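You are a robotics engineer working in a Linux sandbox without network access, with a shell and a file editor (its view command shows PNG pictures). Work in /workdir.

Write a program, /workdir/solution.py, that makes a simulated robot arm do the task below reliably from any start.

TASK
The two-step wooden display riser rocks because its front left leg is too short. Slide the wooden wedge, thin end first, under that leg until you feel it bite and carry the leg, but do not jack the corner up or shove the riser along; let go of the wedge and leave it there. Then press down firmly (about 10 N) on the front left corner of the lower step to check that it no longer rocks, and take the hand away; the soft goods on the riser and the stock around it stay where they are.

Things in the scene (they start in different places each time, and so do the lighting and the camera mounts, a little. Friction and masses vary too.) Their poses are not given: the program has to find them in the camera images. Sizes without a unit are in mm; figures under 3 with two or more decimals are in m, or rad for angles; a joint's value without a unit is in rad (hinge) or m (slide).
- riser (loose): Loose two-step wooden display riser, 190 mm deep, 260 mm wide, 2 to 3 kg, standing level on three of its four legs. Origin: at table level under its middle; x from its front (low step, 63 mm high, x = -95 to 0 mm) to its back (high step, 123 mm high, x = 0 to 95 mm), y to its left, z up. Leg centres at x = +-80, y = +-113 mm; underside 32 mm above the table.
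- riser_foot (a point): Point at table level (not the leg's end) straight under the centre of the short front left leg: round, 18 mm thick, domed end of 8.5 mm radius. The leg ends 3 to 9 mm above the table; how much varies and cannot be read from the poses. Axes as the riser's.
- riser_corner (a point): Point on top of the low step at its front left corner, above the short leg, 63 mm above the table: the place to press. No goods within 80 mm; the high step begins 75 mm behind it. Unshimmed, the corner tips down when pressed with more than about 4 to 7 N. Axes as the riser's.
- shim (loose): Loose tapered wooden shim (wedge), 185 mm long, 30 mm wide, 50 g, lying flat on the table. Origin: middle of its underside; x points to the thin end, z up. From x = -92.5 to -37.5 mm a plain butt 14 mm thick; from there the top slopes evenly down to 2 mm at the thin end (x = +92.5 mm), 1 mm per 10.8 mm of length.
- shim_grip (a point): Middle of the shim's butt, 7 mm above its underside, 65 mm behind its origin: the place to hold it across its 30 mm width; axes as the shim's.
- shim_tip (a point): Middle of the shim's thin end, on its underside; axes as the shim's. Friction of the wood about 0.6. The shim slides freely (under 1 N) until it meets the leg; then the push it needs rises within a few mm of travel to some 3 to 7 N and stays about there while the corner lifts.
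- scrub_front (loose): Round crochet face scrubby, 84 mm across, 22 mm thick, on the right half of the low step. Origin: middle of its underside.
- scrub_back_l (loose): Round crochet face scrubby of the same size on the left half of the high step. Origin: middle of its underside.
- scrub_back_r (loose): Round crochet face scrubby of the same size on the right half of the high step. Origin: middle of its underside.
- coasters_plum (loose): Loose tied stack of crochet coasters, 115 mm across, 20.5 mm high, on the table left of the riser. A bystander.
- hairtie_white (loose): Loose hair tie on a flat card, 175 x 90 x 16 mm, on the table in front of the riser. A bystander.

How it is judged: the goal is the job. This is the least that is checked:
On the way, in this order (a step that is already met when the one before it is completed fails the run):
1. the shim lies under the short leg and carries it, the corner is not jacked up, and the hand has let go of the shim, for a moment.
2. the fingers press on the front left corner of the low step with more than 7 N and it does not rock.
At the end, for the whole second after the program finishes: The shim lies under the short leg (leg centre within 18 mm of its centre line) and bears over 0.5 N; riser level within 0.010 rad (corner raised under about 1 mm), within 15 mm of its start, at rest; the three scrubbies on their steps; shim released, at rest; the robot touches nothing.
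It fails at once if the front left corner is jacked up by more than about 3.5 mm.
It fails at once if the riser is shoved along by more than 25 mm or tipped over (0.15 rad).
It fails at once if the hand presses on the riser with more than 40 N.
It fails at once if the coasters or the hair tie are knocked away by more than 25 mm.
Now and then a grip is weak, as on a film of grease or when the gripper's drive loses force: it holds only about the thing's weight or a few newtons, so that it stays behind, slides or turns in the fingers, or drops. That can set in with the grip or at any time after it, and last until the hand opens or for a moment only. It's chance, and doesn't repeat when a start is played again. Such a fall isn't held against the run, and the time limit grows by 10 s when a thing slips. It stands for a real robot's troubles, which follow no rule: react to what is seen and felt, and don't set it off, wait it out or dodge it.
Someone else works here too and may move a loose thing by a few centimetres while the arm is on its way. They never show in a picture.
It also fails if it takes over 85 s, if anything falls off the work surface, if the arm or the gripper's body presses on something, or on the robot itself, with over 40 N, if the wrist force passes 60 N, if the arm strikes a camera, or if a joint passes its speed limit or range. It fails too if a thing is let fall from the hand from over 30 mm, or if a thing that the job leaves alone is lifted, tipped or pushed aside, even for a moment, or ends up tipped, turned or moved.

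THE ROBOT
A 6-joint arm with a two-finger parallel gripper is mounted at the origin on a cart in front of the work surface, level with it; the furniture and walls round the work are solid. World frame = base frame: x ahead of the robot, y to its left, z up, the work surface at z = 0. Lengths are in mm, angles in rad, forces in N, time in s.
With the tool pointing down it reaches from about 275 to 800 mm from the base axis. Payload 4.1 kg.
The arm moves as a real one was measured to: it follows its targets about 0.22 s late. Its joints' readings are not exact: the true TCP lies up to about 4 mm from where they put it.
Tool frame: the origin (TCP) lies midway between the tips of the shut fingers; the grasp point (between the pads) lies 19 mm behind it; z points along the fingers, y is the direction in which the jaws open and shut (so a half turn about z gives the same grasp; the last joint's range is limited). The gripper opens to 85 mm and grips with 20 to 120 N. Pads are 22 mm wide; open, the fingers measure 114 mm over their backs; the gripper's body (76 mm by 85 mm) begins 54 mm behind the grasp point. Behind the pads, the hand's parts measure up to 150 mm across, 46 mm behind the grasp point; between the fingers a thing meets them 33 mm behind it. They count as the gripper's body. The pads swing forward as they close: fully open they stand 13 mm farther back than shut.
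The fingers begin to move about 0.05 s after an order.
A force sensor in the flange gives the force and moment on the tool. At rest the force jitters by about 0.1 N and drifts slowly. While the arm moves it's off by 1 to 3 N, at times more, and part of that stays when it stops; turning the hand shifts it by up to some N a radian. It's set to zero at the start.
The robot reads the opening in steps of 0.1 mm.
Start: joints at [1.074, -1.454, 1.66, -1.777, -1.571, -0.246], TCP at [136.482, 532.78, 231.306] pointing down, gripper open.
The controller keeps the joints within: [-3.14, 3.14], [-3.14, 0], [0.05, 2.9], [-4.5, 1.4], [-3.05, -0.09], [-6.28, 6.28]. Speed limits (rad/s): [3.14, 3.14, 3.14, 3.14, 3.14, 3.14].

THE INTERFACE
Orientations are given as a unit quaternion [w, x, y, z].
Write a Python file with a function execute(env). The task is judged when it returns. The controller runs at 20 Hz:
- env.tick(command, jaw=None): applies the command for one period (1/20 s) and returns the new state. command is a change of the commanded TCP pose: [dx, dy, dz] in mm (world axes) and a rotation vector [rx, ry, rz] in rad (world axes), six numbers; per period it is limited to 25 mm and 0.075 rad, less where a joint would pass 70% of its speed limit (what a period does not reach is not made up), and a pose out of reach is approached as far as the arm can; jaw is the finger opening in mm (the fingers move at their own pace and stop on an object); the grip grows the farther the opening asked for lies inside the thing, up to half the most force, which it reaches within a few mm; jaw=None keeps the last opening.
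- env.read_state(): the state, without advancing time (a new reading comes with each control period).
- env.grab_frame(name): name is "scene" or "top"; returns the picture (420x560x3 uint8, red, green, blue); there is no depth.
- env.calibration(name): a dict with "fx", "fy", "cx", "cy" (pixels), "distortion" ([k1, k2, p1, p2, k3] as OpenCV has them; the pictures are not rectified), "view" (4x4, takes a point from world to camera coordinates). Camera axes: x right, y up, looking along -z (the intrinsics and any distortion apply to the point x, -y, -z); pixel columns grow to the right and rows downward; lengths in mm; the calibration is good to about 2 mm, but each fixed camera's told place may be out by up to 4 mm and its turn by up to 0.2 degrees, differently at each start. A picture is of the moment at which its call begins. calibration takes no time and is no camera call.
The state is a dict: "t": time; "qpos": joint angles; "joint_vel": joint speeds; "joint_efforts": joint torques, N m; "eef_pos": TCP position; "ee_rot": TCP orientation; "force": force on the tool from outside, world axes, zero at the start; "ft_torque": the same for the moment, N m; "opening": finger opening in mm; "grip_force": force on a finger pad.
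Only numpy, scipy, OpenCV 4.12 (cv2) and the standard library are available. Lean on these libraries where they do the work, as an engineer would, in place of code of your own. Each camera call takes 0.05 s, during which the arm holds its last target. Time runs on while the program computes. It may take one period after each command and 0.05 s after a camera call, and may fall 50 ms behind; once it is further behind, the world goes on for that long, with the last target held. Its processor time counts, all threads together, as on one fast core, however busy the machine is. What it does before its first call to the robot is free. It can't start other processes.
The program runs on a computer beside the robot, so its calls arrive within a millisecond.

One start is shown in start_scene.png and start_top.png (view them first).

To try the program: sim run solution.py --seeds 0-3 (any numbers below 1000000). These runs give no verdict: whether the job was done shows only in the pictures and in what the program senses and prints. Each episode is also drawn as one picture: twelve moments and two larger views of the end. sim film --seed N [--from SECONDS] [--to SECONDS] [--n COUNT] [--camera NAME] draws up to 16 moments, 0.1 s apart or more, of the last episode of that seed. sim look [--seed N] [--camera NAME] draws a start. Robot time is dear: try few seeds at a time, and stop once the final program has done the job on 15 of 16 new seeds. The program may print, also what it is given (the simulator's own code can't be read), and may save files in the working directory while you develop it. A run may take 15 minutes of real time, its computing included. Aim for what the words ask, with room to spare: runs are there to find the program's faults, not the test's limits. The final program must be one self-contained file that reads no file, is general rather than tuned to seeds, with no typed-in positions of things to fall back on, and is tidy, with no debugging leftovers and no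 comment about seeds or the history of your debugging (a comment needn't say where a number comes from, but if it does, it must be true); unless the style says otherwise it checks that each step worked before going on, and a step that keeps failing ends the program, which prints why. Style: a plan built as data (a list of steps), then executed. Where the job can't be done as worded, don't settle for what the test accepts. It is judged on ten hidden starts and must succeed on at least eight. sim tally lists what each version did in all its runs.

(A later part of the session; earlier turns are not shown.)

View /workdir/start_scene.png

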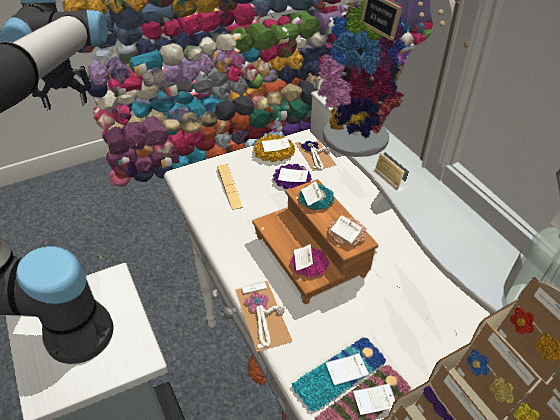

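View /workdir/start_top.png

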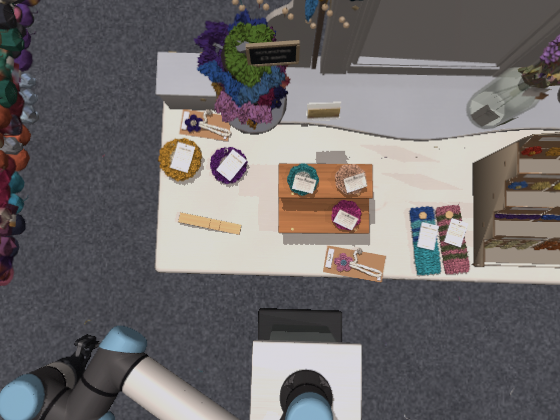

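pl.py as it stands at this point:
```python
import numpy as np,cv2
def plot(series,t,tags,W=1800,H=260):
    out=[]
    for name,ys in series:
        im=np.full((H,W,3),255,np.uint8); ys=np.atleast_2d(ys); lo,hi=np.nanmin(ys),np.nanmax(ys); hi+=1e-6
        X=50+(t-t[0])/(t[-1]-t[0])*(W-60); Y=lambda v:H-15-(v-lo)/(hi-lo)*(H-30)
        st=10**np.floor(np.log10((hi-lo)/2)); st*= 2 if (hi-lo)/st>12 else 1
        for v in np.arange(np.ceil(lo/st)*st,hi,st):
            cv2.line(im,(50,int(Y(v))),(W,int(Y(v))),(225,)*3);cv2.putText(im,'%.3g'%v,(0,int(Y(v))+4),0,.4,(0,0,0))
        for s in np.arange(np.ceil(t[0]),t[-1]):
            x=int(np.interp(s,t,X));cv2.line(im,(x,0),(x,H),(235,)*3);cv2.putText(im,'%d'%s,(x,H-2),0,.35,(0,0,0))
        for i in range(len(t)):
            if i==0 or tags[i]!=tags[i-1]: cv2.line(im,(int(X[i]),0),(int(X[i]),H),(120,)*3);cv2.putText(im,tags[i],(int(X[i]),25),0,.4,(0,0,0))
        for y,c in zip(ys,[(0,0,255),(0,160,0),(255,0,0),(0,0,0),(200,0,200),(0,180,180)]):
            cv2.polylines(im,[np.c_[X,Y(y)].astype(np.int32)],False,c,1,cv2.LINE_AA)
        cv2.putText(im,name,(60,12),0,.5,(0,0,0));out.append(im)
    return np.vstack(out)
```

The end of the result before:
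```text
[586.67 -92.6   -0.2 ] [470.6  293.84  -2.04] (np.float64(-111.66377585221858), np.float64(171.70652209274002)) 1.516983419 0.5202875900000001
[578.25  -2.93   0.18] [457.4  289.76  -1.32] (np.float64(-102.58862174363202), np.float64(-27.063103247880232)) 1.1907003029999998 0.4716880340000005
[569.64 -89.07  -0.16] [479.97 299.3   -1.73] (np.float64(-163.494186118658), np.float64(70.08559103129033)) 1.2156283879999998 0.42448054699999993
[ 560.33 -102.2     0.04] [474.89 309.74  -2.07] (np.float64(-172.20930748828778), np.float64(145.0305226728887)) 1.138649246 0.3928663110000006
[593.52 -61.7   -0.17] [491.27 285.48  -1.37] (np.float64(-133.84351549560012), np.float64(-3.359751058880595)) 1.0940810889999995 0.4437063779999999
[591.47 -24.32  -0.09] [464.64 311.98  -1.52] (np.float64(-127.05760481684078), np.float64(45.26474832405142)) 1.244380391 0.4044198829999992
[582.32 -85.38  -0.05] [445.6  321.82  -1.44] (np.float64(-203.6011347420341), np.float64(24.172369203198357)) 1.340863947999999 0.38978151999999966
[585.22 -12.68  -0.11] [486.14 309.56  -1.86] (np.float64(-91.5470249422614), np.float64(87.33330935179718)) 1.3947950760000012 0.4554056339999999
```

```bash
cd /workdir; rm -f d/r*.pkl; cat > mk.sh <<'E'
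(cat solution.py; echo "PROBE=$1"; cat harness.txt) > dev.py
E
sh mk.sh 1; time sim run dev.py --seeds 0-3
cat > p3.py <<'E'
import pickle,sys,glob,os;from pl import *
o=[]
for f in (sys.argv[1:] or sorted(glob.glob('d/r*.pkl'),key=os.path.getmtime)):
    L,IM,d,_=pickle.load(open(f,'rb')); print(f)
    L=[l for l in L if l['tag'] in('set_down','slide_in','press_corner')]
    g=lambda k:np.array([l[k] for l in L]); t=np.arange(len(L))*.05;F=g('force');n=np.array([-d[1],d[0],0]);T=g('ft_torque')
    z=g('eef_pos')[:,2]; z=np.where(z>30,z-z[-1],z-z[45])
    o.append(plot([(f+' -Falong, push(T), Fz, z*10',np.clip([-F@d,T@n/.21,F[:,2],z*10],-5,12))],t,g('tag'),H=400))
cv2.imwrite('T.png',np.vstack(o))
E
python3 p3.py
```

View /workdir/T.png

```text
seed 0: ran (54.9 s, 1.3 s of it while the program computed)
  peaks (forces smoothed over 0.04 s; joint_speed as a share of its limit): {'wrist_N': 11.28, 'joint_speed': 0.49}
  printed:
    id 47062938 [586.67 -92.61  -0.2 ] [470.6  293.83  -2.04]
    PROBE 62.0
    setdown 0.04 table -0.41
    bite 58.49220731698148 60.76260049483837 0.2932288846913681
    seat 63.21910554161035 4.454737266777325
    inspect 63.677476216443466 61.97009928370854 -0.8917531108400469
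    PROBE 62.19
    press 62.22041877848893 0.26378809390487135 [-0.59 -0.2  -0.53]
    The shim carries the leg and the corner does not rock.
    support [(127, 128), (88, 166), (176, 48), (88, 166), (100, 24), (87, 161), (118, 16), (87, 154), (117, 5), (66, 146), (67, 24)]
seed 1: ran (37.48 s, 2.43 s of it while the program computed)
  peaks (forces smoothed over 0.04 s; joint_speed as a share of its limit): {'wrist_N': 12.81, 'joint_speed': 0.54}
  printed:
    id 45742897 [578.25  -2.92   0.18] [457.4  289.77  -1.32]
    PROBE 63.96
    20.1 s: line_up failed: the shim cannot be seen
    27.2 s: line_up failed: the shim cannot be seen
    33.9 s: line_up failed: the shim cannot be seen
    Giving up: line_up keeps failing.
    support [(88, 142), (118, 154), (176, 48), (117, 154), (160, 35), (117, 154), (138, 17), (111, 154), (130, 1), (114, 154), (143, 9), (117, 154), (140, 17), (115, 154), (132, 1), (114, 154), (142, 9), (115, 154), (139, 16), (116, 154), (129, 0)]
seed 2: ran (54.11 s, 2.46 s of it while the program computed)
  peaks (forces smoothed over 0.04 s; joint_speed as a share of its limit): {'wrist_N': 10.86, 'joint_speed': 0.51}; upsets: ['shim was moved 19 mm at 13.8 s']
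  printed:
    id 47992992 [569.64 -89.07  -0.16] [479.97 299.29  -1.73]
    PROBE 62.11
    setdown 0.07 table -0.41
    bite 44.13769778615579 46.3987618592641 1.024072349206541
    seat 48.65829791500771 3.82772052756924
    inspect 49.1499452176137 48.09014547598249 -1.2343688529879704
    PROBE 62.35
    press 62.265341605802135 0.20116508860281357 [-0.42  0.36 -0.72]
    The shim carries the leg and the corner does not rock.
    support [(127, 120), (125, 168), (176, 48), (125, 168), (120, 23), (126, 166), (109, 24), (126, 164), (122, 19), (121, 162), (120, 6), (107, 149), (77, 24)]
seed 3: ran (48.23 s, 3.08 s of it while the program computed)
  peaks (forces smoothed over 0.04 s; joint_speed as a share of its limit): {'wrist_N': 12.74, 'joint_speed': 0.51}; upsets: ['shim was moved 25 mm at 2.9 s']
  printed:
    id 47493097 [ 560.33 -102.19    0.04] [474.9  309.75  -2.07]
    PROBE 62.06
    30.4 s: line_up failed: the shim cannot be seen
    37.5 s: line_up failed: the shim cannot be seen
    44.7 s: line_up failed: the shim cannot be seen
    Giving up: line_up keeps failing.
    support [(132, 160), (132, 167), (176, 48), (132, 167), (62, 15), (115, 154), (122, 36), (132, 167), (101, 24), (132, 167), (129, 17), (130, 167), (118, 0), (129, 167), (132, 11), (132, 167), (131, 17), (132, 167), (121, 2), (131, 167), (130, 11), (132, 167), (129, 16), (132, 167), (121, 2)]
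seed 0 drawn, picture: /workdir/pics/film_14_0.png
seed 1 drawn, picture: /workdir/pics/film_14_1.png
seed 2 drawn, picture: /workdir/pics/film_14_2.png
seed 3 drawn, picture: /workdir/pics/film_14_3.png
4 run
d/r45742897.pkl

real	3m19.748s
user	0m0.037s
sys	0m0.015s
Traceback (most recent call last):
  File "/workdir/p3.py", line 6, in <module>
    g=lambda k:np.array([l[k] for l in L]); t=np.arange(len(L))*.05;F=g('force');n=np.array([-d[1],d[0],0]);T=g('ft_torque')
                                                                                              ~^^^
TypeError: 'NoneType' object is not subscriptable
```

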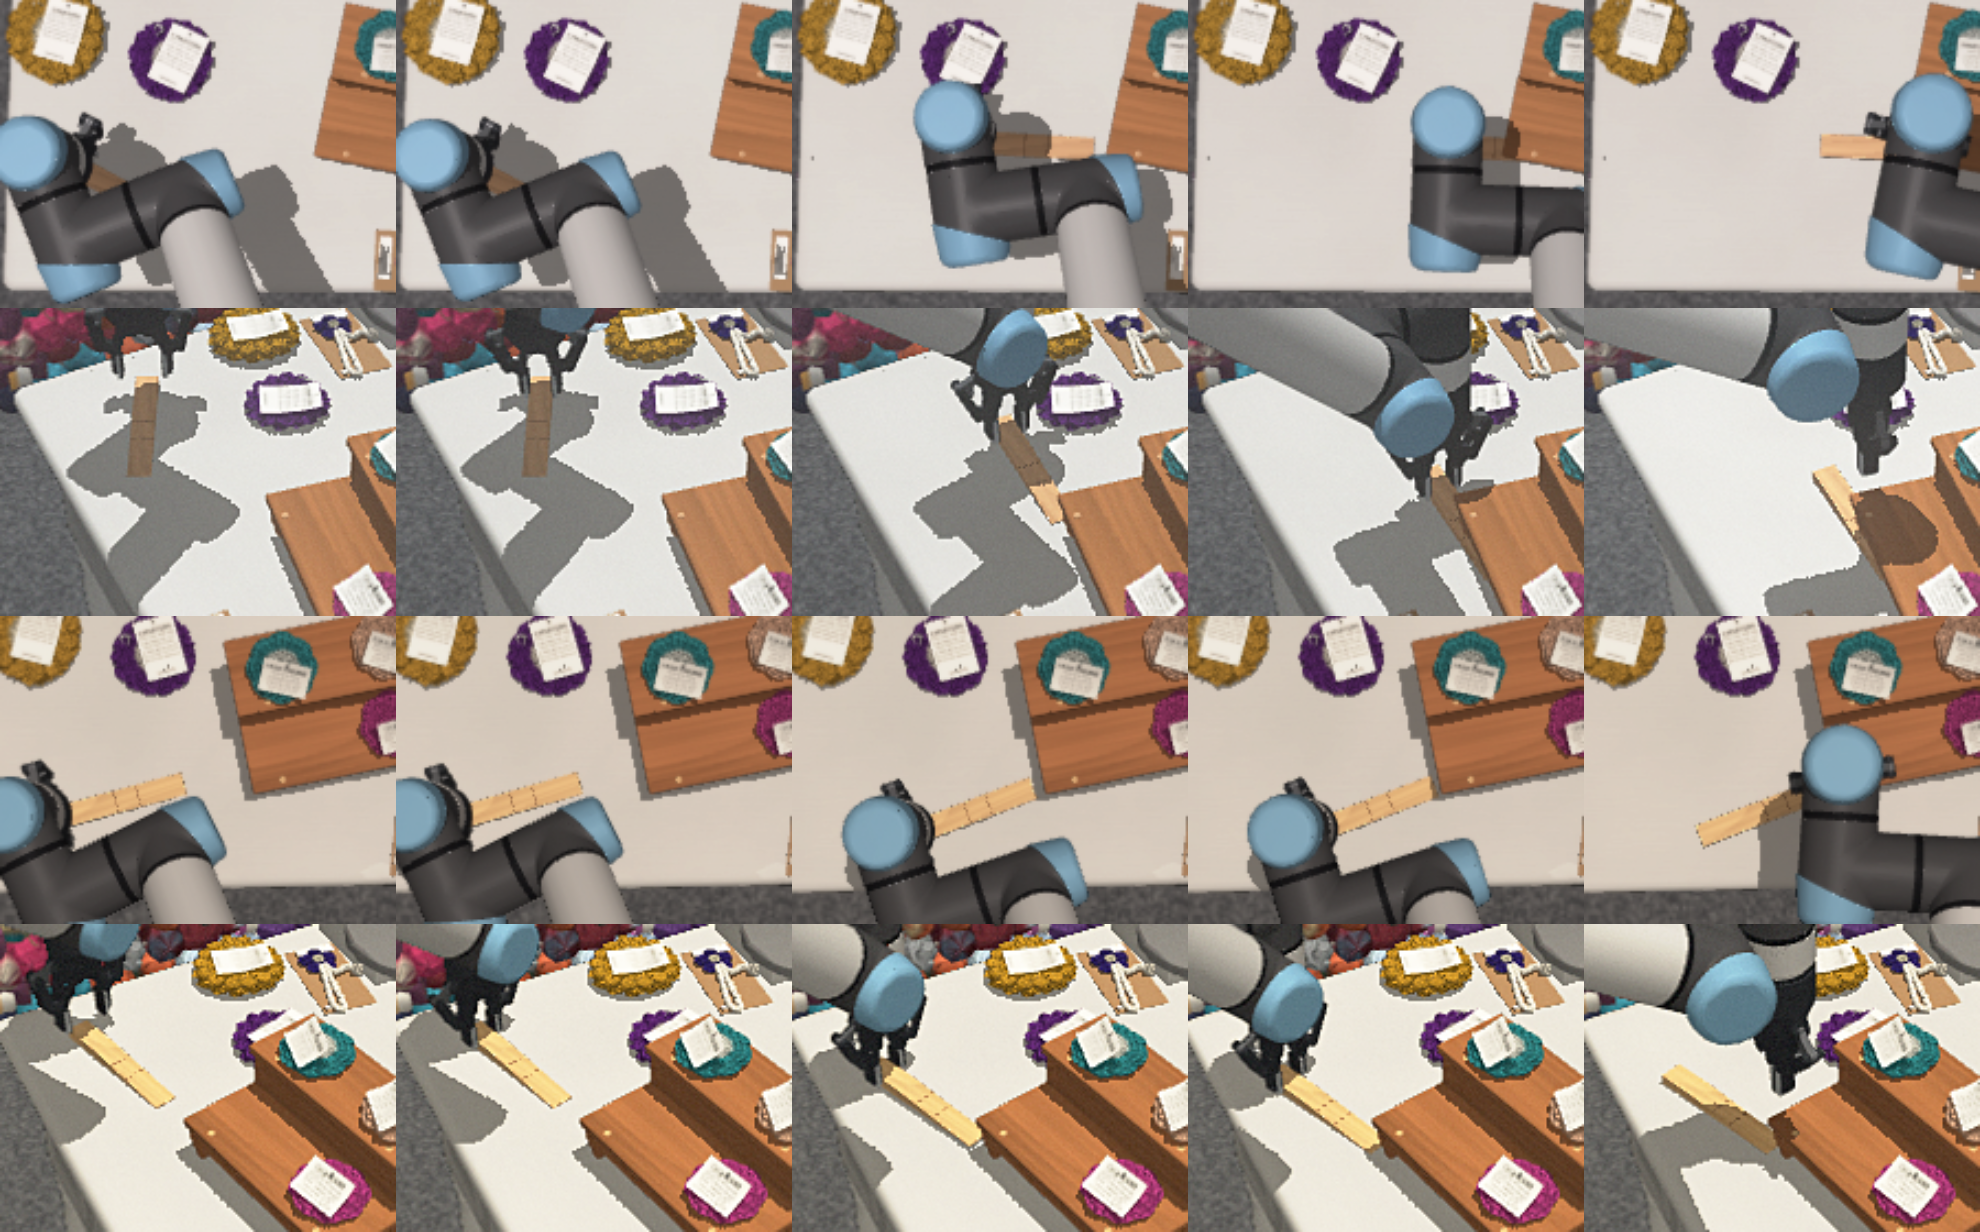

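```bash
cd /workdir; python3 p3.py d/r47062938.pkl d/r47992992.pkl; cat > p4.py <<'E'
import pickle,sys;from pl import *
o=[cv2.imread('T.png')]
for f in ('45742897','47493097'):
    L,IM,d,_=pickle.load(open(f'd/r{f}.pkl','rb'));L=L[:420]
    g=lambda k:np.array([l[k] for l in L]);o.append(plot([('F',np.clip(g('force').T,-4,8))],g('t'),g('tag'),H=350))
cv2.imwrite('T.png',np.vstack(o))
E
python3 p4.py
```

View /workdir/T.png

```text
d/r47062938.pkl
d/r47992992.pkl
```

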